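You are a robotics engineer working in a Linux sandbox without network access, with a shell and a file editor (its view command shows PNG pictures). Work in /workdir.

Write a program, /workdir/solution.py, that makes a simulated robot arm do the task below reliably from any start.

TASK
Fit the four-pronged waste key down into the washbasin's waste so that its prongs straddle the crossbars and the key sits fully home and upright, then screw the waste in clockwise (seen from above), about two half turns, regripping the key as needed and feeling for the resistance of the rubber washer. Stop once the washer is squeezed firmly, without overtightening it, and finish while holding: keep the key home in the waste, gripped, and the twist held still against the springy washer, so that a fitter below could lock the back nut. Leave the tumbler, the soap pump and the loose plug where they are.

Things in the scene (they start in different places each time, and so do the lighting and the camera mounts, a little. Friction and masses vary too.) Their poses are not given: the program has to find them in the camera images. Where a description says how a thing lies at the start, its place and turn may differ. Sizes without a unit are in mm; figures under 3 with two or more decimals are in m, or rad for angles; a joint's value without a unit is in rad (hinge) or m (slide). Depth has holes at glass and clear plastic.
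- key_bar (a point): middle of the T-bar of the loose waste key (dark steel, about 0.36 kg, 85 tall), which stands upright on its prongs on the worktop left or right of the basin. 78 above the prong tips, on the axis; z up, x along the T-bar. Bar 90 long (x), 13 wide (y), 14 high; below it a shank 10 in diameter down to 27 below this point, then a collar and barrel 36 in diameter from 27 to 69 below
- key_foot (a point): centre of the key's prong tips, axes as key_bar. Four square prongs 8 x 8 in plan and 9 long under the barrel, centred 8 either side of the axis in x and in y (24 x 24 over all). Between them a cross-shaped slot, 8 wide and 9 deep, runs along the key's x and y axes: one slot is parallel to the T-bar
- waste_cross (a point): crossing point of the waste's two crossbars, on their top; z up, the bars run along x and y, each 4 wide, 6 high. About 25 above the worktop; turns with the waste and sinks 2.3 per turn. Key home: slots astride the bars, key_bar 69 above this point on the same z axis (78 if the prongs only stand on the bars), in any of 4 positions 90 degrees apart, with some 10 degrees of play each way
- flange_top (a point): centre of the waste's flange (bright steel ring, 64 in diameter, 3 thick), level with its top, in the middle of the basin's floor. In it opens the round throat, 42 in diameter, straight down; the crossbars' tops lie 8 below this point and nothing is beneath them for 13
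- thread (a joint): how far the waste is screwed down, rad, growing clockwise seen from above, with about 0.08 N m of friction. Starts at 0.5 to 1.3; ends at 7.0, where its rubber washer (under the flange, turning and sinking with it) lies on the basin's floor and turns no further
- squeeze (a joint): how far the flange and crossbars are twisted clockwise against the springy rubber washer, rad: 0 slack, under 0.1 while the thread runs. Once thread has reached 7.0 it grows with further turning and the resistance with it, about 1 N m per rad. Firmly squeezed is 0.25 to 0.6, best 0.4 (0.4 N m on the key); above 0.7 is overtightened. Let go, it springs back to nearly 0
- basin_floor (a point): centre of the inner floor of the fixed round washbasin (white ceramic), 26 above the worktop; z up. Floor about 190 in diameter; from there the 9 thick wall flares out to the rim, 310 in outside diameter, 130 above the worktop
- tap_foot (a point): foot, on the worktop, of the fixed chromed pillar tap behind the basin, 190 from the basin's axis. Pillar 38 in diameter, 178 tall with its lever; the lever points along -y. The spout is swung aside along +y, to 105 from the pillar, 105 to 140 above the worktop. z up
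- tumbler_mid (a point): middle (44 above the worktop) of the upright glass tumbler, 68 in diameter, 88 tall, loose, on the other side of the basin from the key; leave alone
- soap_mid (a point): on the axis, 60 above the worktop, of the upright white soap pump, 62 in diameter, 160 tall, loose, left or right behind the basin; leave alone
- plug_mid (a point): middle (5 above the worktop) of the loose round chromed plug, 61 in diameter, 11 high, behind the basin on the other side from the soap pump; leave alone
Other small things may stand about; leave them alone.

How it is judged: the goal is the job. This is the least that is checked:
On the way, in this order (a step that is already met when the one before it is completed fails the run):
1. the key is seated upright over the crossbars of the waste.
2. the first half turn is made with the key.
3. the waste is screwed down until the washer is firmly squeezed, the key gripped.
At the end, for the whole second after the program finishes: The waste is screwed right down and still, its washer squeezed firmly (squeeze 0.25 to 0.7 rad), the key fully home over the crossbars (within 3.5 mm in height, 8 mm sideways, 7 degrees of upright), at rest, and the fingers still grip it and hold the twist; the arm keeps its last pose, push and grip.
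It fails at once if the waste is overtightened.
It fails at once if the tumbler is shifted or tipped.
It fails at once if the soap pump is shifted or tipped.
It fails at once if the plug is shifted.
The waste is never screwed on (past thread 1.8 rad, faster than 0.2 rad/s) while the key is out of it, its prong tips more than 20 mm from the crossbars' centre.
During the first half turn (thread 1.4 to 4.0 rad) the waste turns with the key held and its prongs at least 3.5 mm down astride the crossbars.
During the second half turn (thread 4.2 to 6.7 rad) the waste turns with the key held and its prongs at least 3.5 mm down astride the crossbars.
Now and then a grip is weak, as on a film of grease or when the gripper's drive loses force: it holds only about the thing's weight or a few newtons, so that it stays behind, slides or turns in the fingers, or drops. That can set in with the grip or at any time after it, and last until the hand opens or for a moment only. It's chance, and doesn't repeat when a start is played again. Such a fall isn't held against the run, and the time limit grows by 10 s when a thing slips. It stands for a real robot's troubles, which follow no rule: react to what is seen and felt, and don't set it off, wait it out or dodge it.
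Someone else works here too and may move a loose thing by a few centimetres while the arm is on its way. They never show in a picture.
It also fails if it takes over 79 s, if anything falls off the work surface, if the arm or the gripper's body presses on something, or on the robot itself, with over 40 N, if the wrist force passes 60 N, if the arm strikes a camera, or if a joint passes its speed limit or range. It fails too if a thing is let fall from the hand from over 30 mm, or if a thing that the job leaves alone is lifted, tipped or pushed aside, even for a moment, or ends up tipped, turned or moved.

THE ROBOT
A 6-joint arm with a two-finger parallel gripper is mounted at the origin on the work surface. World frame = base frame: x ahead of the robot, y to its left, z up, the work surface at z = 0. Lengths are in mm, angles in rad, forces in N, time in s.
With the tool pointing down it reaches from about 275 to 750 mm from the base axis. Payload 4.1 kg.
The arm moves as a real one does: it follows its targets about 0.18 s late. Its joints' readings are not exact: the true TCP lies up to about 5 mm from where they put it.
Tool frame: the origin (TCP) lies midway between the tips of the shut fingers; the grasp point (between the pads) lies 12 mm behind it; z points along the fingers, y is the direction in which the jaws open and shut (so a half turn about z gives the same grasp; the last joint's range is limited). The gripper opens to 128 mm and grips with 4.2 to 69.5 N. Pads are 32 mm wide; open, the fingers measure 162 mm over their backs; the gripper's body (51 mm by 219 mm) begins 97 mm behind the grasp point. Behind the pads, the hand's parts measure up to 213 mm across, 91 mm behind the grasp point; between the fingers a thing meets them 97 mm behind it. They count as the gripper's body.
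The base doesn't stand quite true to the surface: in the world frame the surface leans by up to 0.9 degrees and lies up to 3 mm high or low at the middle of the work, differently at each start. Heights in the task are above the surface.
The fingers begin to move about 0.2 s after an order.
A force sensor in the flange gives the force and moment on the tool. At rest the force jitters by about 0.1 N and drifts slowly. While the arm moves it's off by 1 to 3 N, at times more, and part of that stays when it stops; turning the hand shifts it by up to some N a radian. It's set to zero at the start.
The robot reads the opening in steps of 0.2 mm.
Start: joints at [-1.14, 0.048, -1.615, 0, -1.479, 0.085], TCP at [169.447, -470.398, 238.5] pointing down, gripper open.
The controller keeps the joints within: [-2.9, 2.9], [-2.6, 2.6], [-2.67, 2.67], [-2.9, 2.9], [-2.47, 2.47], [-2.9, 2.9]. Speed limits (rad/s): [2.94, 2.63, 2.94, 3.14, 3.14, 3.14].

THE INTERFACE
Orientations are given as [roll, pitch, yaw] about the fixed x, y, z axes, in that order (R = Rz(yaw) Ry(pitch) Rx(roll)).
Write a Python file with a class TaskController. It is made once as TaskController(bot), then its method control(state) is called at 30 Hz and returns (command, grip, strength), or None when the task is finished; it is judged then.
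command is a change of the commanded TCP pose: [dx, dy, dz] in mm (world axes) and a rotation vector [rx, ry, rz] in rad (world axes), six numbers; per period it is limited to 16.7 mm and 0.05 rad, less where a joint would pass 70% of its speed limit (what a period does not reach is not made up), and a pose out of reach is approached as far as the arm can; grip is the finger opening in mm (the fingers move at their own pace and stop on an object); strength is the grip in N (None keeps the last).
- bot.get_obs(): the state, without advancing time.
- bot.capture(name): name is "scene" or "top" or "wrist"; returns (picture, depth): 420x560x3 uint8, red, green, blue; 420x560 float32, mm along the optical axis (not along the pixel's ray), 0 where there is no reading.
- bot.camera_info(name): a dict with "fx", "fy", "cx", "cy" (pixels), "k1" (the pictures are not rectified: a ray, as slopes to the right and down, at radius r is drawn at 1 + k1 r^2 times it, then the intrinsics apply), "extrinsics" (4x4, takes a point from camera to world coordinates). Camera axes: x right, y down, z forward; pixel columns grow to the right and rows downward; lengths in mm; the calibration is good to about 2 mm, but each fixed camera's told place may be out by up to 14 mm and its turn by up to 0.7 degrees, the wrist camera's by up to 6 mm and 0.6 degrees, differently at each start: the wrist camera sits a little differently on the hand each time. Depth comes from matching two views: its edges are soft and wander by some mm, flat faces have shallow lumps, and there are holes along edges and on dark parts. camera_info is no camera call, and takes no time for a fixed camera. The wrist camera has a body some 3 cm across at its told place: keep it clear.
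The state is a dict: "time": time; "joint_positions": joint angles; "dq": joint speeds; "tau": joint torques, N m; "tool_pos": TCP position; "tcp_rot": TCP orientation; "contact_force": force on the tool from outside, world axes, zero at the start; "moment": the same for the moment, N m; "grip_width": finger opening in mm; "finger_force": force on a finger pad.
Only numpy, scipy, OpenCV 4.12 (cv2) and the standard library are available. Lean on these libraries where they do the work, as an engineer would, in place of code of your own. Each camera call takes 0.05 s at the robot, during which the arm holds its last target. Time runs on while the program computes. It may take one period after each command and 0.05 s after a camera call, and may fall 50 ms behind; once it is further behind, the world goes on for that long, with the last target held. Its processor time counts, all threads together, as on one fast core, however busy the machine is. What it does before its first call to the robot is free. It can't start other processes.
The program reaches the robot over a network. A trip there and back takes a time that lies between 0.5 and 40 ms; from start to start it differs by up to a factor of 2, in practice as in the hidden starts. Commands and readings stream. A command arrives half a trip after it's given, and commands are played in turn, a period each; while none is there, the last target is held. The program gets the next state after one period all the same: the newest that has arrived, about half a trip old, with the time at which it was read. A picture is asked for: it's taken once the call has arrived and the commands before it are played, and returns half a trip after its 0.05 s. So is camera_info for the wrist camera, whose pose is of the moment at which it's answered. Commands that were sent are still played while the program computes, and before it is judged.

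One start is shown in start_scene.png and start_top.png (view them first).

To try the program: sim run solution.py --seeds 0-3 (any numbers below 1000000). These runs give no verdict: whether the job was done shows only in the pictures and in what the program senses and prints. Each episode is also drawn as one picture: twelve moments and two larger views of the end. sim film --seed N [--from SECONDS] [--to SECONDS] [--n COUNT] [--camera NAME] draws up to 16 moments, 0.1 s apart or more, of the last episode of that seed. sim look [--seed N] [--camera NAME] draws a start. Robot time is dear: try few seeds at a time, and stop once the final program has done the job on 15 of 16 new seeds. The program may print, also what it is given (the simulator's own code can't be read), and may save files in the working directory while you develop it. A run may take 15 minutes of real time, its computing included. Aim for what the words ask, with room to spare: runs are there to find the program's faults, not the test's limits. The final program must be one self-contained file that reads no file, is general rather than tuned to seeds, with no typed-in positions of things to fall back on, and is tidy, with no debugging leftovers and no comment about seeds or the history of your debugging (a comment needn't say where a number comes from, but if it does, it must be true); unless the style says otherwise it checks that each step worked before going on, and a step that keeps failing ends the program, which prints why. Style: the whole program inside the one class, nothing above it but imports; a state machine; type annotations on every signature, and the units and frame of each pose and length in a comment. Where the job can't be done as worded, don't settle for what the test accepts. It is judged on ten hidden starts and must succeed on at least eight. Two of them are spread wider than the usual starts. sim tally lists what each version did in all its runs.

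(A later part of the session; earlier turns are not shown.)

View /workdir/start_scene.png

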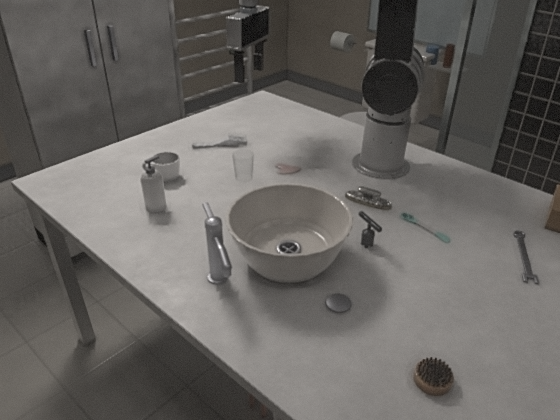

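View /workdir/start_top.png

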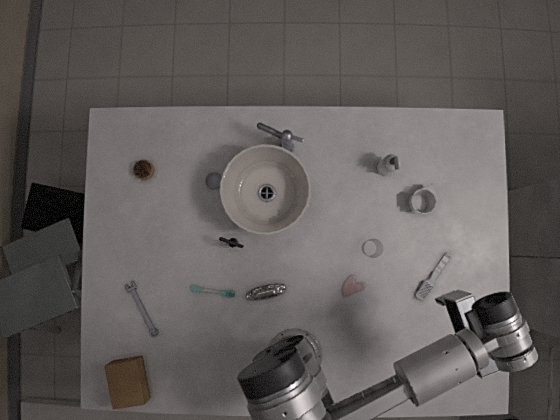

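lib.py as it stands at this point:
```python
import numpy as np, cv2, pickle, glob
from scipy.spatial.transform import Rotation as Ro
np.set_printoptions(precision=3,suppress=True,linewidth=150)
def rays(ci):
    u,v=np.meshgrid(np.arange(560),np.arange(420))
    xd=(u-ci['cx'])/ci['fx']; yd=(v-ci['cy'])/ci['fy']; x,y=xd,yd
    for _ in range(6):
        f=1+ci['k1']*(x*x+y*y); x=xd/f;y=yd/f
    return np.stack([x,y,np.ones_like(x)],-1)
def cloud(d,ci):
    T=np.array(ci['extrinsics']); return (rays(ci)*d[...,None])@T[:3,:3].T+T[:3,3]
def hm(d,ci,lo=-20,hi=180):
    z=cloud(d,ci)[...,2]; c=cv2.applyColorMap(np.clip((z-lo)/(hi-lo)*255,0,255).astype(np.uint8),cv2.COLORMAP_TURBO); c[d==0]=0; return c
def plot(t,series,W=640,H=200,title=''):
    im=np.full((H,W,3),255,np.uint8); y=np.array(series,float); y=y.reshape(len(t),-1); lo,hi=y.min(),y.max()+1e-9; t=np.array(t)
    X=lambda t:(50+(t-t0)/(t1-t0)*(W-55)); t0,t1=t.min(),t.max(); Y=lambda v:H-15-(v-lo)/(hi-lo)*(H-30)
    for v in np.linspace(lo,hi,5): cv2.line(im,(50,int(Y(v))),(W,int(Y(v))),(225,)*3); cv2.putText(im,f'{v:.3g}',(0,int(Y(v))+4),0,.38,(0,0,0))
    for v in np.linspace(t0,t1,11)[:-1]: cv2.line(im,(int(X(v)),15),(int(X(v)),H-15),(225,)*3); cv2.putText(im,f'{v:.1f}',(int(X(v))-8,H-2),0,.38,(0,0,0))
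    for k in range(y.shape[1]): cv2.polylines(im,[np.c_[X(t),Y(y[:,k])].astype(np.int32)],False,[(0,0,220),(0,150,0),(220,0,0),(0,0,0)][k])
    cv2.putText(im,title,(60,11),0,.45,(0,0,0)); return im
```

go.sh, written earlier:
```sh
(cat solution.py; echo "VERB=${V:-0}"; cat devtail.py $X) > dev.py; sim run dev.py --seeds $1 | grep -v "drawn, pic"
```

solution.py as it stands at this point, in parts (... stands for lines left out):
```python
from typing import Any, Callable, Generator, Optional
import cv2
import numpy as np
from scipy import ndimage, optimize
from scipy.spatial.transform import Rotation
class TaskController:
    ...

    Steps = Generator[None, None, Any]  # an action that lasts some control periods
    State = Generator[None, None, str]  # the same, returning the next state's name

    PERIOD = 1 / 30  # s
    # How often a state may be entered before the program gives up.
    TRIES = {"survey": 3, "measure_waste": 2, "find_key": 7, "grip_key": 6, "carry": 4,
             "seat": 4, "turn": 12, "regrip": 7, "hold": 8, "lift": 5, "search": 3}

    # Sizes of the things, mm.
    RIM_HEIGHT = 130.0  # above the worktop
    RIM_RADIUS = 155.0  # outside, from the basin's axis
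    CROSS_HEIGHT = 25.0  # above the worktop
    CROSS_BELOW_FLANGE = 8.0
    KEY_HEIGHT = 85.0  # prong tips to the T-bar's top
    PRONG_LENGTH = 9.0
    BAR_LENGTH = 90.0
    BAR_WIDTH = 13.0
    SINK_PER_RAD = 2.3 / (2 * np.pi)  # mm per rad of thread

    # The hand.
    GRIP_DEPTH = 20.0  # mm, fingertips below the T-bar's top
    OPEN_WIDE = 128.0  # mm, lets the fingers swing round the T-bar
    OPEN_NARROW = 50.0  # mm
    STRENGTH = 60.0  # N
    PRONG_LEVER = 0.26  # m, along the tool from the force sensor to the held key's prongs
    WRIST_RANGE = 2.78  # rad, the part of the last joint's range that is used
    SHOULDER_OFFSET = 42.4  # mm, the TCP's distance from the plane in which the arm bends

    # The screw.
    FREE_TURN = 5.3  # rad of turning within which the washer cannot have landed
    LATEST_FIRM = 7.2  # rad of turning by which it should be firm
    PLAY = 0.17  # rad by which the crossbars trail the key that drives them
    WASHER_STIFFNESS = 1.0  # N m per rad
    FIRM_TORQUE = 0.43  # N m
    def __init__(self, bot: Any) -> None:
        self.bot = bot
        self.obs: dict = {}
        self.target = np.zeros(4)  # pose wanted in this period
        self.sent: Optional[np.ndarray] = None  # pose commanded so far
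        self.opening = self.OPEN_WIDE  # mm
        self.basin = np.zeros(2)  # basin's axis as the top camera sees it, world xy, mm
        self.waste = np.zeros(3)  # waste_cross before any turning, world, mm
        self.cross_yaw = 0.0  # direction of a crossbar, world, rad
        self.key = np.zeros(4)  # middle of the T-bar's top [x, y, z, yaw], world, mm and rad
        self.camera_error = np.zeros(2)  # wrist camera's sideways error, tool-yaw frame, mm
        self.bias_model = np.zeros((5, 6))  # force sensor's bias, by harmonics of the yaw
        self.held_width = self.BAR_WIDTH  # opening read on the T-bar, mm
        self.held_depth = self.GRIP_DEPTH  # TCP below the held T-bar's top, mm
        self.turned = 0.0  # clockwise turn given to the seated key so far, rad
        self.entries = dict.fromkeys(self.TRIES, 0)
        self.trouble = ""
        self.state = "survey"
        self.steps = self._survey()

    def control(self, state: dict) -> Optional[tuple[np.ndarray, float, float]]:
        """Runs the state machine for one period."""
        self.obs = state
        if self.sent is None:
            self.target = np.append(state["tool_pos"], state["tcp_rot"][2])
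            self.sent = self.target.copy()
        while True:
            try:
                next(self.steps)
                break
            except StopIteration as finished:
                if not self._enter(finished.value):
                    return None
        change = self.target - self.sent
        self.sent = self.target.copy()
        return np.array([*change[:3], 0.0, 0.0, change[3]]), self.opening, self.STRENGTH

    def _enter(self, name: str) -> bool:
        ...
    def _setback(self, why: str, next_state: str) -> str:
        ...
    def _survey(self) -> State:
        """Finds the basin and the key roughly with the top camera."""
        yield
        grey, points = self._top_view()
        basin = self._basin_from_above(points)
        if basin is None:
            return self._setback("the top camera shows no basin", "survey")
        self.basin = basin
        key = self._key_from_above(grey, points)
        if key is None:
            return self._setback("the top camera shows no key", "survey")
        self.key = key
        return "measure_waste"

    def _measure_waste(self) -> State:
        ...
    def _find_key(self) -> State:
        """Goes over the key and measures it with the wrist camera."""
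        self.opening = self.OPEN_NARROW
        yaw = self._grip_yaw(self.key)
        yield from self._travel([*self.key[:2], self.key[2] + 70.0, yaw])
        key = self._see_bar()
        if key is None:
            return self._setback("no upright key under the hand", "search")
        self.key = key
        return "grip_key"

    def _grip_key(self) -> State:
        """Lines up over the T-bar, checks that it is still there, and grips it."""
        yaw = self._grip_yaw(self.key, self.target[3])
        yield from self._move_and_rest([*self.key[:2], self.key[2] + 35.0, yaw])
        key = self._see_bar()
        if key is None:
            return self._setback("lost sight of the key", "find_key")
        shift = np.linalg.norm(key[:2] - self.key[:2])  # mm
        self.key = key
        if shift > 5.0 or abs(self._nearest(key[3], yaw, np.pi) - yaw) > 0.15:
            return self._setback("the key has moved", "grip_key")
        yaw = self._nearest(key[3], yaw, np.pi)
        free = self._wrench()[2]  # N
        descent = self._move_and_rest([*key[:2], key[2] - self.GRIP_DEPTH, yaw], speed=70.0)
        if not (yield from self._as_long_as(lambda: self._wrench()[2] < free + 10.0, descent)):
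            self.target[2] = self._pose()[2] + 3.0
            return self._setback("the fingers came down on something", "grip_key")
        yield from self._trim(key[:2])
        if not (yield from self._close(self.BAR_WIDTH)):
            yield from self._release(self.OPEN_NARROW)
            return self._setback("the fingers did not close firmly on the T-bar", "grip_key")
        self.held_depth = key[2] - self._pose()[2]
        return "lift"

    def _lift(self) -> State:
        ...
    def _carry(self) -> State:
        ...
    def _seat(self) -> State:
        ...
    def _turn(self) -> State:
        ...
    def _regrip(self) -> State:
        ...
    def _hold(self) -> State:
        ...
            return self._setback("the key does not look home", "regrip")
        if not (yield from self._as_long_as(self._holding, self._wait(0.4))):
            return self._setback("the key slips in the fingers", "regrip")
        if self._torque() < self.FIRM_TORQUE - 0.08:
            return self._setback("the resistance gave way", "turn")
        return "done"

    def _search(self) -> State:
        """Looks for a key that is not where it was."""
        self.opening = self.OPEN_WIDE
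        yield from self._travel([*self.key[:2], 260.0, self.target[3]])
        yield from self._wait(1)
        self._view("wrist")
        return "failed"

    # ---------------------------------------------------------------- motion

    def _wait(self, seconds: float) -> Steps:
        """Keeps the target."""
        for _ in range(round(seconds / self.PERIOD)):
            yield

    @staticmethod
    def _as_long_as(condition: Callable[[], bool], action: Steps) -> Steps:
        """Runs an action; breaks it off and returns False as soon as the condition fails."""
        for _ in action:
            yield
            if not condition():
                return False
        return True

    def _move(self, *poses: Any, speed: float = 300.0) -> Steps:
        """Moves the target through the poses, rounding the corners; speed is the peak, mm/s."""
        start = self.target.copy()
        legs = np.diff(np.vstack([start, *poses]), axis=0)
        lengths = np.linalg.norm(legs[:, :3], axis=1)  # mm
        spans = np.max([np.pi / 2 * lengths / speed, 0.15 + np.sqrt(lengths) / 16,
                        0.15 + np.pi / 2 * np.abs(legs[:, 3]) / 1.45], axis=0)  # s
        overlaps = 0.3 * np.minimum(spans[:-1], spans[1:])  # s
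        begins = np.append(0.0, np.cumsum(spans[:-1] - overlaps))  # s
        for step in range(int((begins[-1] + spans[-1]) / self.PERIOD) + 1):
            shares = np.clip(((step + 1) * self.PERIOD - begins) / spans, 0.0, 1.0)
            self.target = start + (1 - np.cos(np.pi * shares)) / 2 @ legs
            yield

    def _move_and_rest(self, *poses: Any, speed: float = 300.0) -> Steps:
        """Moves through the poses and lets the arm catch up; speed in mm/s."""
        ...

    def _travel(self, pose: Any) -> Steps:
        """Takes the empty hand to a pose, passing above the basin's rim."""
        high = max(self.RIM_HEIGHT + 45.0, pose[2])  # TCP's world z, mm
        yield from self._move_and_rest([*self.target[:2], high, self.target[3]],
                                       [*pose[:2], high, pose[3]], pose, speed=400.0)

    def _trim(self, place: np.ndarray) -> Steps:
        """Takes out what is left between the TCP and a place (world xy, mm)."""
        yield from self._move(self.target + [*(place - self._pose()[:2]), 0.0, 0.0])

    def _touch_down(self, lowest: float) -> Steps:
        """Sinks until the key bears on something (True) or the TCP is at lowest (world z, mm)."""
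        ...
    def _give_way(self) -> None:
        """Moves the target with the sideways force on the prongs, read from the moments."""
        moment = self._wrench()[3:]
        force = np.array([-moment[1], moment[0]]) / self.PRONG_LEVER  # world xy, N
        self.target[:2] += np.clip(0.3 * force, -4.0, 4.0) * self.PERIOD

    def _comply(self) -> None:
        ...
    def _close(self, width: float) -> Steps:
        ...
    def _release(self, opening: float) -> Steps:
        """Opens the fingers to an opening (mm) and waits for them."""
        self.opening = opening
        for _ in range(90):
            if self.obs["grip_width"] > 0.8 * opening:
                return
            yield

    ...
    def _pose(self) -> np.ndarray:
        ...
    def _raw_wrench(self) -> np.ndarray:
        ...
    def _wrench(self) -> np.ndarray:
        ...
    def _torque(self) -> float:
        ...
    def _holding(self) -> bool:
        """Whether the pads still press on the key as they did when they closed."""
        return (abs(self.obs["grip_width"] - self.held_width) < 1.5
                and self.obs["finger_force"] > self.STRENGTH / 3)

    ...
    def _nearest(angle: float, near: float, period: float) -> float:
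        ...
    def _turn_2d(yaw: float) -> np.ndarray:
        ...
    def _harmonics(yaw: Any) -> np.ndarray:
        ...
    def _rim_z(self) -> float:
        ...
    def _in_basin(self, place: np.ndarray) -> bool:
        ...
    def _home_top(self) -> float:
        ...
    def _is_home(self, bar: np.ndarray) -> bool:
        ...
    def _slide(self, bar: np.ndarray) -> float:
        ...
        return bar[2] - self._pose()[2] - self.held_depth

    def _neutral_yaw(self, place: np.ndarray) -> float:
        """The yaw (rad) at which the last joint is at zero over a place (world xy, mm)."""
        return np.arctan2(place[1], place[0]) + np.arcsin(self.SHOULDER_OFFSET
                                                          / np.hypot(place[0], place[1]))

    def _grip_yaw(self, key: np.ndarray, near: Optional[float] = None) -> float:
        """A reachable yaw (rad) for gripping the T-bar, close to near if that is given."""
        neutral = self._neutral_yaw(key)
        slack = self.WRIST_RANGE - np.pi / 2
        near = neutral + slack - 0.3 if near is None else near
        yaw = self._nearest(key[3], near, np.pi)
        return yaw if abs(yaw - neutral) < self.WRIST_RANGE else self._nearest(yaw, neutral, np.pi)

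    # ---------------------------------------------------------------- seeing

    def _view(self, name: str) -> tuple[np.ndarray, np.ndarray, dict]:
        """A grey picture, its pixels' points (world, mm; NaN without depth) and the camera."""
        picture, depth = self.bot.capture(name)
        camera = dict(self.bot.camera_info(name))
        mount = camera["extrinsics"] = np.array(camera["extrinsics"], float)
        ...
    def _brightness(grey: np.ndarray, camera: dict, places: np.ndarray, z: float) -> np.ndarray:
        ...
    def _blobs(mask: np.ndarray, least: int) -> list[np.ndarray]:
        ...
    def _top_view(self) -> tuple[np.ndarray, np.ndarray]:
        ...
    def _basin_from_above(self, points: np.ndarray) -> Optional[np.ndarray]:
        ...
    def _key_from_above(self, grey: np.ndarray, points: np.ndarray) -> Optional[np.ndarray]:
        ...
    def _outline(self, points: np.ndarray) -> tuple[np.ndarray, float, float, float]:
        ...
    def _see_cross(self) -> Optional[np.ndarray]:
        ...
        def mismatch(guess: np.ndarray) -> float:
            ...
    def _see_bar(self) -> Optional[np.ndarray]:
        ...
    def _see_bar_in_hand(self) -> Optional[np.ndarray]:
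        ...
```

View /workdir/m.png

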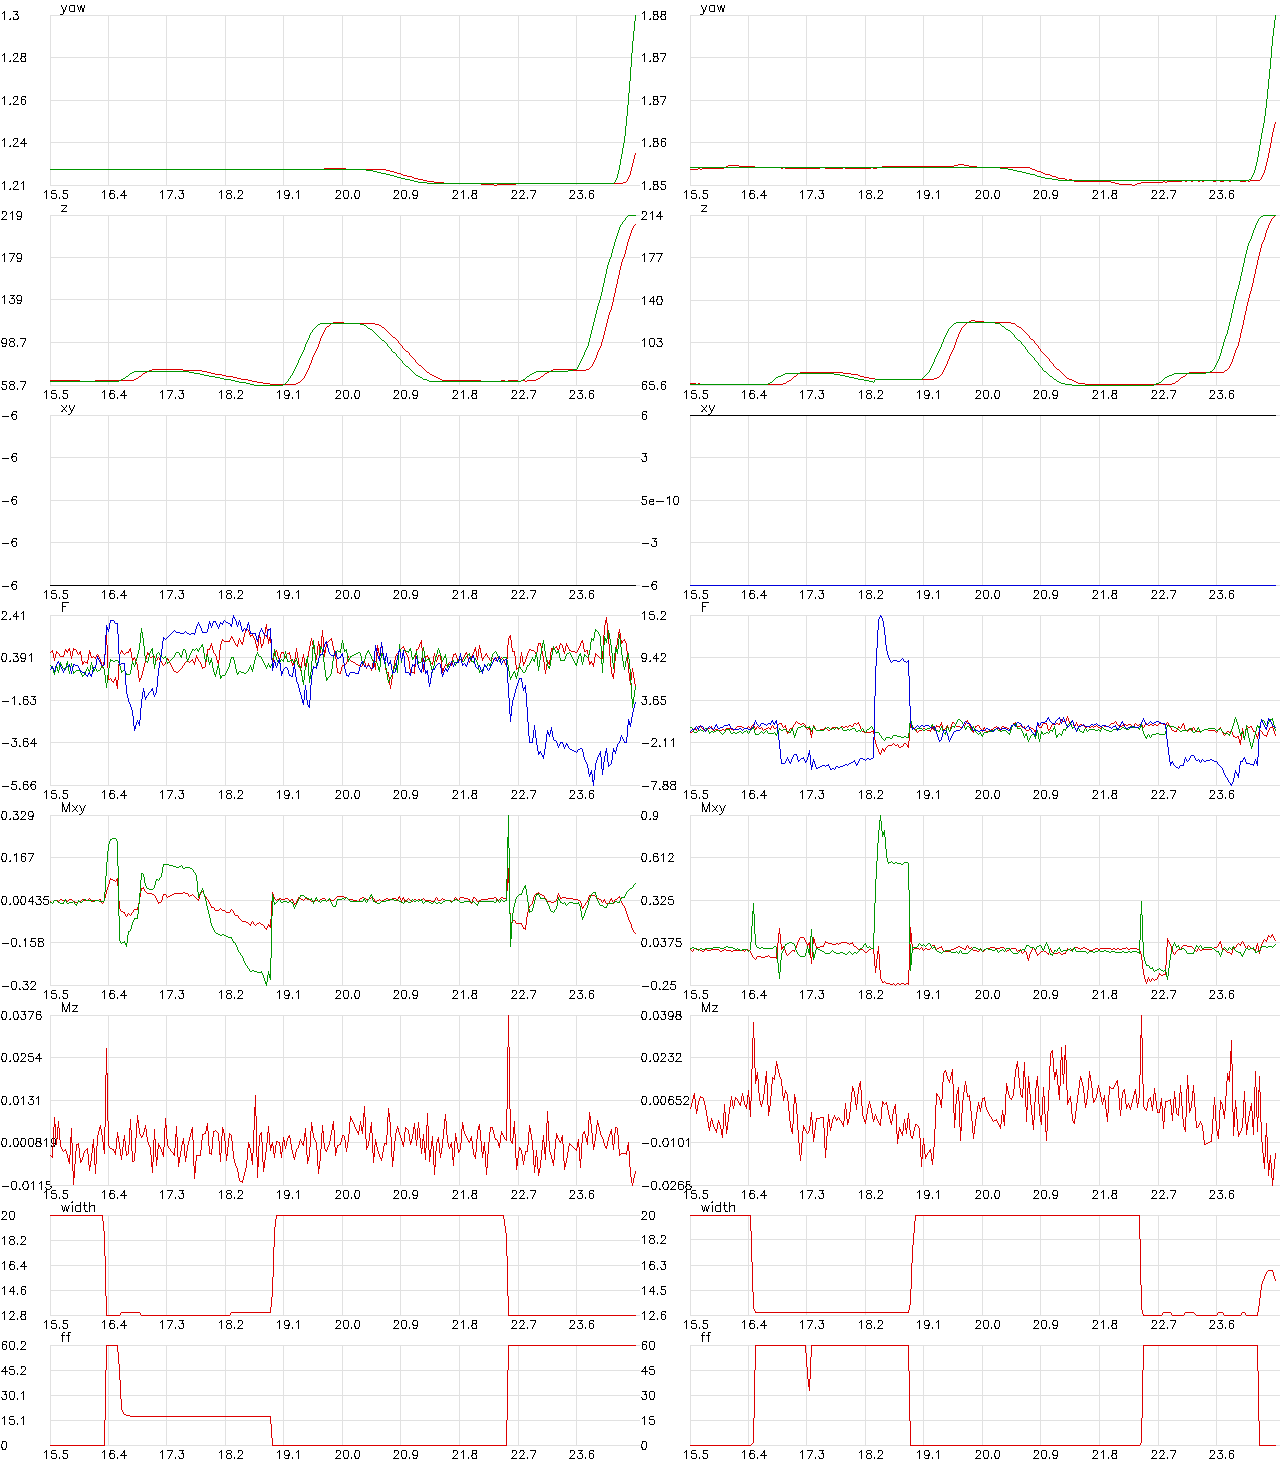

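```bash
cd /workdir; python3 - <<'E'
s=open('solution.py').read()
def rep(a,b):
    global s
    assert a in s,a
    s=s.replace(a,b)
a=s.index('    def _search('); b=s.index('    # ---------------------------------------------------------------- motion')
s=s[:a]+'''    def _search(self) -> State:
        """Looks from high up for a key that is not where it was."""
        self.opening = self.OPEN_WIDE
        for place in (self.key[:2], self.waste[:2], self.origin):
            yield from self._travel([*place, 250.0, self._grip_yaw(place, self.target[3])])
            found = self._see_whole_key()
            if found is None:
                continue
            middle, axes = found
            self.key = np.array([*middle + [0.0, 0.0, 7.0], np.arctan2(axes[1, 0], axes[0, 0])])
            return "find_key" if axes[2, 2] > 0.95 else "stand_key"
        return self._setback("the key is nowhere to be seen", "failed")

    def _stand_key(self) -> State:
        """Pinches a fallen key lightly by the T-bar's ends, lets it swing down, and stands it."""
        self.opening = self.BAR_LENGTH + 16.0
        yaw = self._grip_yaw(self.key[:2], self.key[3])
        yield from self._travel([*self.key[:2], 150.0, yaw])
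        found = self._see_whole_key()
        if found is None:
            return self._setback("lost sight of the fallen key", "search")
        middle, axes = found
        yaw = self._grip_yaw(middle, np.arctan2(axes[1, 0], axes[0, 0]))
        ground = self._ground_z(middle[:2])
        yield from self._move_and_rest([*middle[:2], middle[2] + 30.0, yaw])
        yield from self._move_and_rest([*middle[:2], ground + 5.0, yaw], speed=50.0)
        self.strength = 4.2
        yield from self._close(self.BAR_LENGTH)
        yield from self._move_and_rest([*middle[:2], ground + 85.0, yaw], speed=70.0)
        for _ in range(4):
            self._see_whole_key()
            yield from self._wait(0.7)
        return "failed"

'''+s[b:]
a=s.index('    def _grip_yaw('); b=s.index('    # ---------------------------------------------------------------- seeing')
s=s[:a]+'''    def _grip_yaw(self, place: np.ndarray, yaw: float) -> float:
        """The yaw (rad) or its opposite, as is quicker to reach over a place (world xy, mm)."""
        neutral = self._neutral_yaw(place)
        yaw = self._nearest(yaw, self.target[3], np.pi)
        if abs(yaw - neutral) < self.WRIST_RANGE - 0.15:
            return yaw
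        return self._nearest(yaw, neutral, np.pi)

    def _ground_z(self, places: np.ndarray) -> np.ndarray:
        """World z (mm) of flange, basin or worktop at places (world xy, mm, in the last axis)."""
        radii = [32.0, 34.0, 95.0, self.RIM_RADIUS - 9.0, self.RIM_RADIUS, self.RIM_RADIUS + 1.0]
        heights = [33.0, 26.0, 26.0, self.RIM_HEIGHT, self.RIM_HEIGHT, 0.0]  # above the worktop
        away = np.linalg.norm(places - self.waste[:2], axis=-1)  # mm
        return np.interp(away, radii, heights) + self.waste[2] - self.CROSS_HEIGHT

    @staticmethod
    def _key_gaps(placing: np.ndarray, points: np.ndarray) -> np.ndarray:
        """Signed distances (mm) of points (world, mm) from the key's T-bar, shank and barrel.

        placing is key_bar's position (world, mm) and rotation vector (world, rad).
        """
        x, y, z = ((points - placing[:3]) @ Rotation.from_rotvec(placing[3:]).as_matrix()).T
        radius = np.hypot(x, y)
        return np.array([np.max([np.abs(x) - 45.0, np.abs(y) - 6.5, np.abs(z) - 7.0], axis=0),
                         np.maximum(radius - 5.0, np.abs(z + 17.0) - 10.0),
                         np.maximum(radius - 18.0, np.abs(z + 50.0) - 23.0)])

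'''+s[b:]
rep("self._grip_yaw(self.key)","self._grip_yaw(self.key[:2], self.key[3])")
rep("self._grip_yaw(self.key, self.target[3])","self._grip_yaw(self.key[:2], self.key[3])")
rep("self.opening, self.STRENGTH","self.opening, self.strength")
rep("> self.STRENGTH / 3","> 0.7 * self.strength")
rep('''        self.basin = np.zeros(2)''','''        self.strength = self.STRENGTH  # N
        self.origin = np.zeros(2)  # where the key stood at first, world xy, mm
        self.basin = np.zeros(2)''')
rep('''        self.key = key
        return "measure_waste"''','''        self.key, self.origin = key, key[:2].copy()
        return "measure_waste"''')
rep('"search": 3','"search": 4, "stand_key": 3')
s+='''
    def _see_whole_key(self) -> Optional[tuple[np.ndarray, np.ndarray]]:
        """key_bar's position (world, mm) and axes (columns, world), however the key lies."""
        grey, points, _ = self._view("wrist")
        height = points[..., 2] - self._ground_z(points[..., :2])  # mm
        dark = grey < 0.62 * np.median(grey[np.abs(height) < 6.0])
        mask = dark & (height > 5.0) & (height < self.KEY_HEIGHT + 15.0)
        best, best_share = None, 0.7
        for blob in self._blobs(ndimage.binary_closing(mask, iterations=3), 250)[:4]:
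            cloud = points[blob & mask].astype(float)
            cloud = cloud[::len(cloud) // 250 + 1]
            centre = np.median(cloud, axis=0)
            guesses = [[0.0, 0.0, self._outline(cloud)[1]]]  # roll, pitch and yaw, rad
            guesses += [[np.pi / 2, 0.0, yaw] for yaw in np.arange(8) * np.pi / 4]
            for turn in Rotation.from_euler("xyz", guesses):
                first = centre + turn.apply([0.0, 0.0, 30.0]) * [1, 1, 0] - [0.0, 0.0, 8.0]
                fit = optimize.least_squares(
                    lambda placing: self._key_gaps(placing, cloud).min(axis=0),
                    np.append(first, turn.as_rotvec()), loss="soft_l1",
                    x_scale=[30, 30, 30, 1, 1, 1], max_nfev=20)
                on_part = np.abs(self._key_gaps(fit.x, cloud)) < 2.5
                share = on_part.any(axis=0).mean()
                if share > best_share and on_part[0].mean() > 0.12 and on_part[2].mean() > 0.08:
                    best, best_share = fit.x, share
        self.share = best_share
        return None if best is None else (best[:3], Rotation.from_rotvec(best[3:]).as_matrix())
'''
open('solution.py','w').write(s)
open('devtail.py','a').write('''    def _see_whole_key(s):
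        r=super()._see_whole_key()
        print('whole %.1f'%s.obs['time'],None if r is None else (r[0],r[1][:,0],r[1][:,2]),s._pose(),s.obs['grip_width'],s._wrench())
        return r
''')
E
cat > t.py <<'E'
from lib import *
from solution import *
import time
for f in sorted(glob.glob('keep/r_*')):
    o=pickle.load(open(f,'rb')); v=o['V'][-1]
    c=TaskController(None); c.waste=o['waste']; c._view=lambda n:(v[3].astype(np.float32),v[4],v[5]); t=time.process_time(); r=c._see_whole_key(); print(f,r and (r[0]-c.waste,r[1][:,0],r[1][:,2]),c.share,time.process_time()-t)
E
python3 t.py
```

```text
keep/r_394561.pkl (array([42.661,  8.69 , 14.079]), array([-0.856, -0.507,  0.106]), array([-0.517,  0.848, -0.116])) 0.9110169491525424 0.08452496199999993
keep/r_401203.pkl (array([ -72.511, -244.11 ,  -18.5  ]), array([0.856, 0.517, 0.01 ]), array([ 0.506, -0.832, -0.228])) 0.9110169491525424 0.254056627
keep/r_401328.pkl (array([-82.287, 409.942,  58.039]), array([-0.316,  0.949, -0.002]), array([-0.032, -0.009,  0.999])) 0.7718446601941747 0.261585261
keep/r_402901.pkl (array([-17.192,  69.125,  10.375]), array([-0.941,  0.337,  0.037]), array([ 0.324,  0.926, -0.197])) 0.9516129032258065 0.13740936299999995
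keep/r_440770.pkl (array([ 2.392, -2.395, 69.47 ]), array([-0.76 ,  0.65 ,  0.005]), array([0.011, 0.006, 1.   ])) 0.8186046511627907 0.13089061999999996
```

```bash
cd /workdir; X=inj_drop.py sh go.sh 3-4; python3 -c "
from lib import *
ims=[np.hstack([pickle.load(open(f'd/r_{t}.pkl','rb'))['V'][i][3] for i in (-5,-4,-1)]) for t in (394561,402901)]
cv2.imwrite('m.png',np.vstack(ims))"
```

View /workdir/m.png

```text
seed 3: ran (25.51 s, 0.23 s of it while the program computed)
  peaks (forces smoothed over 0.04 s; joint_speed as a share of its limit): {'wrist_N': 4.92, 'joint_speed': 0.57}; upsets: ['key was moved 25 mm at 0.8 s']
  printed:
    inject drop 1 19.0167
    19.6 s, carry: the key dropped from the fingers
    whole 20.9 None [446.37   4.64 250.26   1.93] 127.917 [ 0.33  0.62  0.07 -0.   -0.   -0.01]
    whole 22.0 None [446.62   7.84 250.75   1.93] 127.917 [ 0.31  0.02  0.1   0.01 -0.01 -0.  ]
    whole 24.1 None [ 328.85 -300.03  251.19    1.93] 127.917 [ 0.1   0.99 -0.1   0.02  0.   -0.  ]
    24.1 s, search: the key is nowhere to be seen
    Giving up in 'search': the key is nowhere to be seen.
    tag 394561 measure_waste@0.0 find_key@9.9 grip_key@12.8 lift@16.5 [sl -0.2 h -7.8 y -0.01] carry@17.3 search@19.6 failed@24.1 turned 0.00 endoff [-117.55 -308.42  170.58] [ 0.1   0.99 -0.1   0.02  0.   -0.  ]
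seed 4: stopped at 26.34 s: the force at the wrist passed 60 N (26.34 s, 0.3 s of it while the program computed)
  peaks (forces smoothed over 0.04 s; joint_speed as a share of its limit): {'wrist_N': 60.62, 'joint_speed': 0.49}
  printed:
    inject drop 1 18.7417
    19.3 s, carry: the key dropped from the fingers
    whole 20.7 (array([579.05,  66.33,  32.77]), array([-0.94,  0.33,  0.05]), array([ 0.31,  0.93, -0.2 ])) [596.02  -4.45 249.45   1.55] 127.917 [ 0.21  0.13  0.15  0.02 -0.01  0.01]
    whole 23.6 (array([579.56,  67.24,  33.47]), array([-0.95,  0.32,  0.05]), array([ 0.3 ,  0.93, -0.2 ])) [578.92  66.23 149.73   2.81] 105.957 [-0.44  0.21 -1.07  0.01  0.01  0.  ]
2 run
```

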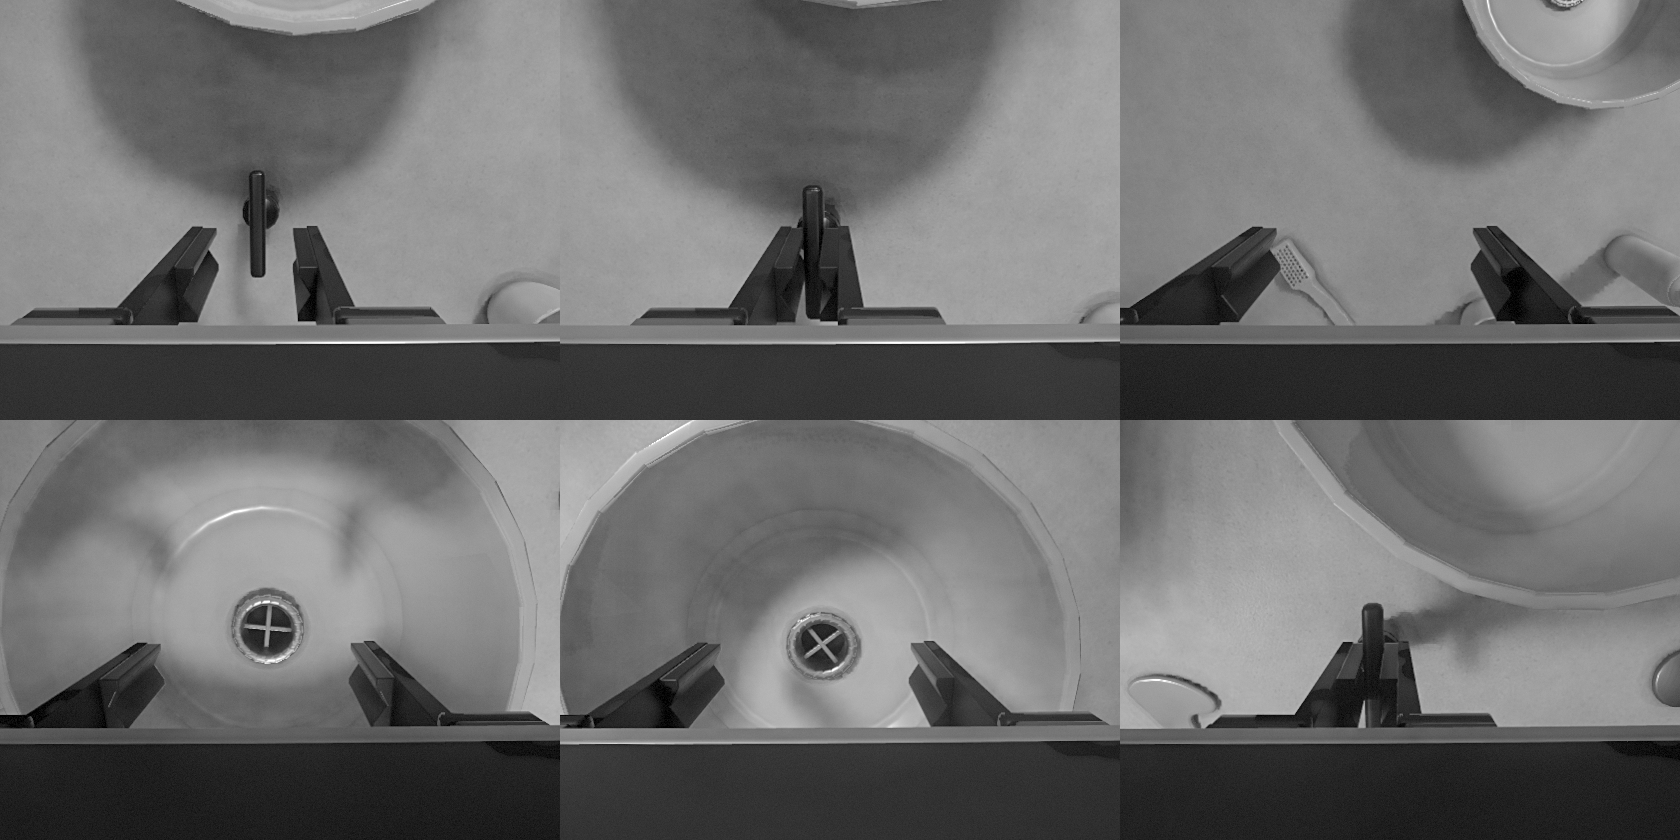

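```bash
cd /workdir; cp d/r_394561.pkl keep/miss.pkl; python3 -c "
from lib import *
from solution import *
o=pickle.load(open('keep/miss.pkl','rb')); v=o['V'][-2]; c=TaskController(None); c.waste=o['waste']; g=v[3];P=v[4]
h=P[...,2]-c._ground_z(P[...,:2]); m=np.median(g[abs(h)<6]); print(m)
cv2.imwrite('m.png',np.hstack([g,np.uint8(g<.62*m)*255,np.uint8(np.clip(np.nan_to_num(h)*8+100,0,255))]))
r=np.linalg.norm(P[...,:2]-c.waste[:2],axis=2)
for a in range(20,165,5): k=(abs(r-a)<1)&(P[...,2]<150); print(a,np.percentile(P[k][:,2]-c.waste[2]+25,[30,50,70]))
"
```

View /workdir/m.png

```text
148.0
20 [ 8.198 18.217 24.381]
25 [32.325 33.152 33.64 ]
30 [31.247 32.341 33.262]
35 [27.07  27.665 28.584]
40 [26.682 27.285 27.843]
45 [27.038 27.664 28.463]
50 [27.131 27.683 28.721]
55 [26.974 27.67  28.572]
60 [26.834 27.35  28.066]
65 [26.882 27.414 28.02 ]
70 [26.801 27.329 27.936]
75 [26.64  27.217 27.79 ]
80 [26.62  27.202 27.903]
85 [26.603 27.164 27.73 ]
90 [26.562 27.138 27.725]
95 [27.26  27.948 28.511]
100 [29.175 29.84  30.438]
105 [31.872 32.802 33.853]
110 [36.844 37.92  38.907]
115 [42.998 45.138 47.16 ]
120 [54.338 56.71  59.322]
125 [67.085 69.207 71.707]
130 [80.141 83.018 86.012]
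135 [ 95.922  98.876 102.298]
140 [112.842 115.586 118.928]
145 [125.986 128.035 129.739]
150 [129.47  129.989 130.594]
155 [120.865 124.963 127.034]
160 [103.849 114.805 118.246]
```

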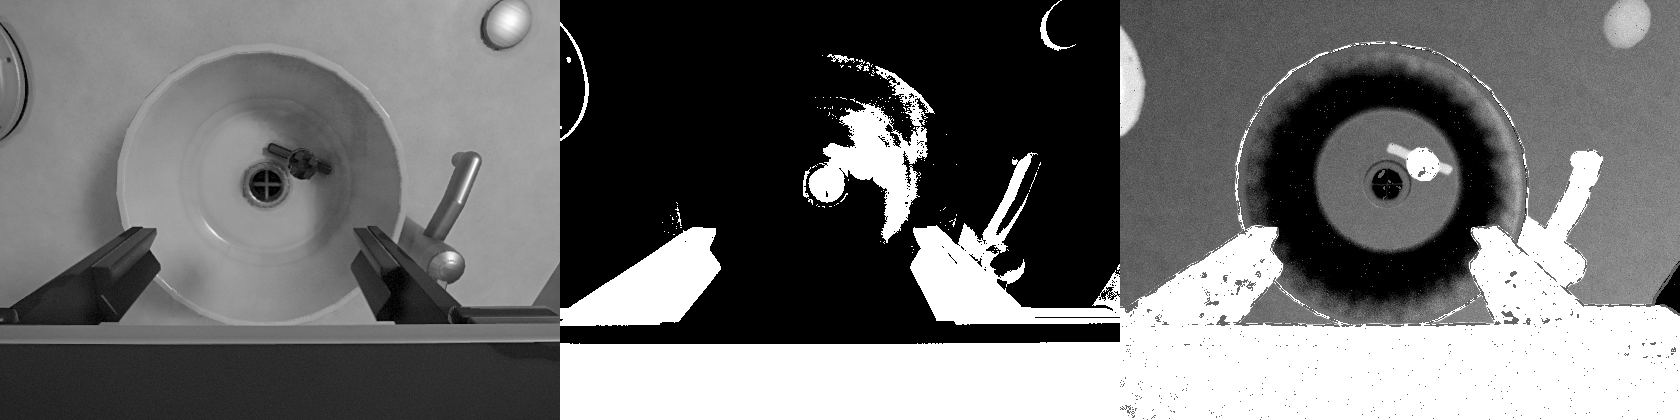

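```bash
cd /workdir; python3 - <<'E'
s=open('solution.py').read()
def rep(a,b):
    global s
    assert a in s,a
    s=s.replace(a,b)
a=s.index('    def _search('); b=s.index('    # ---------------------------------------------------------------- motion')
s=s[:a]+'''    def _search(self) -> State:
        """Looks from high up for a key that is not where it was, and sees how it lies."""
        self.opening = self.OPEN_WIDE
        for place in (self.key[:2], self.waste[:2], self.origin):
            yield from self._travel([*place, 220.0, self._grip_yaw(place, self.target[3])])
            grey, self.surroundings, _ = self._view("wrist")
            placing = self._fit_key(grey, self.surroundings)
            if placing is None:
                continue
            self.fallen = placing
            middle, axis = placing[:3, 3], placing[:3, 2]
            self.key = np.array([*middle + 7.0 * axis, np.arctan2(placing[1, 0], placing[0, 0])])
            if axis[2] > 0.9:
                return "find_key"
            return "tip_key" if axis[2] < -0.8 else "stand_key"
        return self._setback("the key is nowhere to be seen", "failed")

    def _tip_key(self) -> State:
        """Pushes a key that stands on its head over onto its side, towards the free room."""
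        side = self.fallen[:2, 1]  # across the T-bar, world xy
        side = side * np.sign(side @ (self._free_place() - self.key[:2]))
        start = [*self.key[:2] - 45.0 * side, self.key[2] + 62.0,
                 self._grip_yaw(self.key[:2], self.key[3])]  # pose
        if not self._has_room(start, 0.0):
            return self._setback("the fallen key is out of the hand's reach", "failed")
        self.opening = 0.0
        if (yield from self._come_down(start)):
            yield from self._move(self.target + [*40.0 * side, 0.0, 0.0], speed=60.0)
        return self._setback("the key stood on its head", "search")

    def _shift_key(self) -> State:
        """Takes a lying key by the barrel and lays it where the open hand has room."""
        barrel = (self.fallen @ [0.0, 0.0, -48.0, 1.0])[:3]  # its middle, world, mm
        yaw = self._grip_yaw(barrel, np.arctan2(self.fallen[1, 2], self.fallen[0, 2]))
        grip = np.array([*barrel[:2], barrel[2] - 9.0, yaw])  # pose
        if not self._has_room(grip, self.OPEN_NARROW):
            return self._setback("the fallen key is out of the hand's reach", "failed")
        self.opening = self.OPEN_NARROW
        yield from self._come_down(grip)
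        if (yield from self._close(self.BARREL_WIDTH)):
            lifted = grip + [0.0, 0.0, 16.0, 0.0]  # pose
            shift = self._free_place() - self.fallen[:2, 3]  # world xy, mm
            yield from self._move_and_rest(lifted, lifted + [*shift, 0.0, 0.0])
            yield from self._touch_down(grip[2] - 8.0)
        yield from self._release(self.OPEN_NARROW)
        self.key[:2] = self.target[:2]
        return "search"

    def _stand_key(self) -> State:
        """Pinches a lying key lightly by the T-bar's ends, lets it swing down, and stands it."""
        middle = self.fallen[:3, 3]  # world, mm
        yaw = self._grip_yaw(middle, self.key[3] + np.pi / 2)
        ends = middle[:2] + np.outer([-50.0, 50.0], self.fallen[:2, 0])  # world xy, mm
        grip = np.array([*middle[:2], self._ground_z(ends).max() + 2.0, yaw])  # pose
        self.opening = self.BAR_LENGTH + 12.0
        if not self._has_room(grip, self.opening):
            return self._setback("the fallen key lies too close to something", "shift_key")
        yield from self._come_down(grip + [0.0, 0.0, 8.0, 0.0])
        yield from self._touch_down(grip[2] - 8.0)
        yield from self._move(self.target + [0.0, 0.0, 2.0, 0.0])
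        self.strength = self.PINCH
        yield from self._close(self.BAR_LENGTH)
        yield from self._move_and_rest(self.target + [0.0, 0.0, 90.0, 0.0], speed=90.0)
        for _ in range(4):
            self._view("wrist")
            yield from self._wait(0.7)
        return "failed"

'''+s[b:]
rep('''    def _trim(''','''    def _lower(self, pose: Any) -> Steps:
        """Moves gently down to a pose; stops and returns False if the hand meets something."""
        free = self._wrench()[2]  # N
        clear = yield from self._as_long_as(lambda: self._wrench()[2] < free + 8.0,
                                            self._move_and_rest(pose, speed=60.0))
        if not clear:
            self.target[2] = self._pose()[2] + 2.0
        return clear

    def _come_down(self, pose: Any) -> Steps:
        """Travels to above a pose and lowers the hand to it; False if it meets something."""
        yield from self._travel(np.add(pose, [0.0, 0.0, 30.0, 0.0]))
        return (yield from self._lower(pose))

    def _trim(''')
a=s.index("        free = self._wrench()[2]  # N\n        descent"); b=s.index('            return self._setback("the fingers came down')
s=s[:a]+"        if not (yield from self._lower([*key[:2], key[2] - self.GRIP_DEPTH, yaw])):\n"+s[b:]
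rep('''        radii = [32.0, 34.0, 95.0, self.RIM_RADIUS - 9.0, self.RIM_RADIUS, self.RIM_RADIUS + 1.0]
        heights = [33.0, 26.0, 26.0, self.RIM_HEIGHT, self.RIM_HEIGHT, 0.0]  # above the worktop
''','''        # The basin's section: distances from its axis and heights above the worktop, mm.
        radii = [32.0, 34.0, 95.0, 113.0, 145.0, self.RIM_RADIUS + 3.0, self.RIM_RADIUS + 4.0]
        heights = [33.0, 26.0, 26.0, 40.0, self.RIM_HEIGHT, self.RIM_HEIGHT, 0.0]
''')
rep('''    @staticmethod
    def _key_gaps''','''    def _free_place(self) -> np.ndarray:
        """Where a fallen key can be worked on (world xy, mm): mid-basin, or where it stood."""
        if self._in_basin(self.key):
            return self.waste[:2]
        outward = self.origin - self.waste[:2]  # mm
        return self.waste[:2] + outward * max(1.0, 280.0 / np.linalg.norm(outward))

    def _has_room(self, pose: Any, opening: float) -> bool:
        """Whether the hand at a pose and opening (mm) is clear of all that the search saw."""
        points = self.surroundings[self.surroundings[..., 2] < 195.0]  # leaves out the hand
        along, across = np.abs((points[:, :2] - pose[:2]) @ self._turn_2d(pose[3])).T
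        above = points[:, 2] - pose[2]  # mm
        fingers = (along < 18.0) & (np.abs(across - opening / 2 - 10.0) < 10.0) & (above > 6.0)
        body = (along < 32.0) & (across < 116.0) & (above > 105.0)
        return np.count_nonzero(fingers | body) < 25

    @staticmethod
    def _key_gaps''')
rep('''    def _see_whole_key(self) -> Optional[tuple[np.ndarray, np.ndarray]]:
        """key_bar's position (world, mm) and axes (columns, world), however the key lies."""
        grey, points, _ = self._view("wrist")
''','''    def _fit_key(self, grey: np.ndarray, points: np.ndarray) -> Optional[np.ndarray]:
        """key_bar's frame (4 x 4, to world, mm) in a wrist view, however the key lies."""
''')
rep('''            guesses = [[0.0, 0.0, self._outline(cloud)[1]]]  # roll, pitch and yaw, rad
''','''            # Roll, pitch and yaw (rad) of a key upright, on its head, and on its side.
            guesses = [[roll, 0.0, self._outline(cloud)[1]] for roll in (0.0, np.pi)]
''')
rep('''                first = centre + turn.apply([0.0, 0.0, 30.0]) * [1, 1, 0] - [0.0, 0.0, 8.0]
''','''                first = centre + turn.apply([0.0, 0.0, 30.0])
''')
rep('''            centre = np.median(cloud, axis=0)
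''','''            centre = np.median(cloud, axis=0)  # world, mm
            centre[2] = (np.percentile(cloud[:, 2], 95) + self._ground_z(centre[:2])) / 2
''')
rep('''        self.share = best_share
        return None if best is None else (best[:3], Rotation.from_rotvec(best[3:]).as_matrix())
''','''        if best is None:
            return None
        frame = np.eye(4)
        frame[:3, :3], frame[:3, 3] = Rotation.from_rotvec(best[3:]).as_matrix(), best[:3]
        return frame
''')
rep("best, best_share = None, 0.7","best, best_share = None, 0.6")
rep('"search": 4, "stand_key": 3','"search": 6, "stand_key": 4,\n             "tip_key": 2, "shift_key": 2')
rep('''    BAR_WIDTH = 13.0
''','''    BAR_WIDTH = 13.0
    BARREL_WIDTH = 36.0
''')
rep('''    PRONG_LEVER''' + ''' = 0.26''','''    PINCH = 4.2  # N, light enough for the key to swing between the pads
    PRONG_LEVER = 0.26''')
rep('''        self.camera_error = np''','''        self.fallen = np.eye(4)  # key_bar's frame as the search saw it, to world, mm
        self.surroundings = np.zeros((0, 3))  # the points that the search saw, world, mm
        self.camera_error = np''')
rep('''self.obs["grip_width"] > 0.8 * opening''','''self.obs["grip_width"] > min(opening - 4.0, 105.0)''')
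open('solution.py','w').write(s)
d=open('devtail.py').read(); d=d[:d.index('    def _see_whole_key')]+'''    def _fit_key(s,*a):
        r=super()._fit_key(*a)
        print('whole %.1f'%s.obs['time'],None if r is None else (r[:3,3]-s.waste,r[:3,0],r[:3,2]))
        return r
'''
d=d.replace('%600','%300')
open('devtail.py','w').write(d)
E
cat > t.py <<'E'
from lib import *
from solution import *
import time
for f in sorted(glob.glob('keep/*')):
    o=pickle.load(open(f,'rb')); v=o['V'][-2 if 'miss' in f else -1]
    c=TaskController(None); c.waste=o['waste']; t=time.process_time(); r=c._fit_key(v[3].astype(np.float32),v[4]); print(f,r is not None and (r[:3,3]-c.waste,r[:3,0],r[:3,2]),time.process_time()-t)
    c.surroundings=v[4]; b=(r@[0,0,-48,1])[:3]
    print(c._has_room([*r[:2,3],r[2,3]-4,np.arctan2(r[1,0],r[0,0])+np.pi/2],102),c._has_room([*b[:2],b[2]-9,np.arctan2(r[1,2],r[0,2])],50))
E
python3 t.py
```

```text
keep/miss.pkl (array([29.335, 47.755,  8.349]), array([-1.   ,  0.013, -0.001]), array([ 0.001,  0.023, -1.   ])) 0.08853677400000004
False True
keep/r_394561.pkl (array([43.54 ,  8.863, 14.117]), array([ 0.856,  0.506, -0.106]), array([-0.516,  0.849, -0.112])) 0.08463096199999987
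False False
keep/r_401203.pkl (array([ -72.518, -244.152,  -18.523]), array([0.856, 0.517, 0.01 ]), array([ 0.505, -0.832, -0.229])) 0.2790883770000001
True False
keep/r_401328.pkl (array([-82.266, 409.89 ,  58.04 ]), array([-0.316,  0.949, -0.001]), array([-0.031, -0.009,  0.999])) 0.28537528999999995
True False
keep/r_402901.pkl (array([-17.663,  69.324,  10.355]), array([-0.943,  0.331,  0.035]), array([ 0.318,  0.926, -0.202])) 0.14428933599999993
False True
keep/r_440770.pkl (array([ 2.127, -2.258, 69.317]), array([-0.769,  0.639,  0.016]), array([0.021, 0.   , 1.   ])) 0.14654576600000002
True True
```

```bash
cd /workdir; X=inj_drop.py sh go.sh 2-4; python3 -c "
from lib import *
ims=[np.hstack([pickle.load(open(f'd/r_{t}.pkl','rb'))['V'][i][3] for i in (-5,-4,-1)]) for t in (401203,394561,402901)]
cv2.imwrite('m.png',np.vstack(ims))"
```

View /workdir/m.png

```text
seed 2: ran (35.88 s, 0.29 s of it while the program computed)
  peaks (forces smoothed over 0.04 s; joint_speed as a share of its limit): {'wrist_N': 29.26, 'joint_speed': 0.52}; upsets: ['key was moved 19 mm at 12.9 s']
  printed:
    inject drop 3 21.125
    21.7 s, carry: the key dropped from the fingers
    whole 22.8 (array([ -90.46, -251.73,   -7.7 ]), array([ 0.96,  0.26, -0.05]), array([ 0.26, -0.96, -0.02]))
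    Giving up in 'stand_key': the key dropped from the fingers.
    tag 401203 measure_waste@0.0 find_key@10.0 grip_key@14.8 lift@18.6 [sl -0.1 h -7.3 y -0.01] carry@19.4 search@21.7 stand_key@22.8 failed@34.6 turned 0.00 endoff [ -90.51 -251.74    9.2 ] [-0.21  0.75 -4.54  0.01  0.01  0.01]
seed 3: ran (22.49 s, 0.13 s of it while the program computed)
  peaks (forces smoothed over 0.04 s; joint_speed as a share of its limit): {'wrist_N': 4.91, 'joint_speed': 0.57}; upsets: ['key was moved 25 mm at 0.8 s']
  printed:
    inject drop 1 19.2167
    19.8 s, carry: the key dropped from the fingers
    whole 21.0 (array([40.16, 10.87, 14.27]), array([-0.94, -0.33,  0.1 ]), array([-0.34,  0.93, -0.11]))
    21.0 s, stand_key: the fallen key lies too close to something
    21.0 s, shift_key: the fallen key is out of the hand's reach
    Giving up in 'shift_key': the fallen key is out of the hand's reach.
    tag 394561 measure_waste@0.0 find_key@9.9 grip_key@12.8 lift@16.7 [sl -0.3 h -7.8 y -0.01] carry@17.5 search@19.8 stand_key@21.0 shift_key@21.0 failed@21.0 turned 0.00 endoff [  0.05  -3.75 139.75] [ 0.31  0.33 -0.06 -0.   -0.01 -0.01]
seed 4: ran (28.66 s, 0.3 s of it while the program computed)
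  peaks (forces smoothed over 0.04 s; joint_speed as a share of its limit): {'wrist_N': 14.73, 'joint_speed': 0.49}
  printed:
    inject drop 1 18.9417
    19.5 s, carry: the key dropped from the fingers
    whole 20.7 (array([19.21, 59.06,  8.71]), array([-0.34,  0.94, -0.  ]), array([ 0.92,  0.33, -0.23]))
    20.7 s, stand_key: the fallen key lies too close to something
    whole 27.1 (array([18.26, 59.35,  9.27]), array([-0.38,  0.93,  0.01]), array([ 0.9 ,  0.37, -0.24]))
    27.1 s, stand_key: the fallen key lies too close to something
    27.1 s, shift_key: the fallen key is out of the hand's reach
    Giving up in 'shift_key': the fallen key is out of the hand's reach.
    tag 402901 measure_waste@0.0 find_key@10.2 grip_key@12.9 lift@16.7 [sl -0.4 h -3.3 y -0.01] carry@17.5 search@19.5 stand_key@20.7 shift_key@20.7 search@25.5 stand_key@27.1 shift_key@27.1 failed@27.1 turned 0.00 endoff [-25.23  43.1  140.75] [-0.27  0.78  0.22  0.02 -0.    0.  ]
3 run
```

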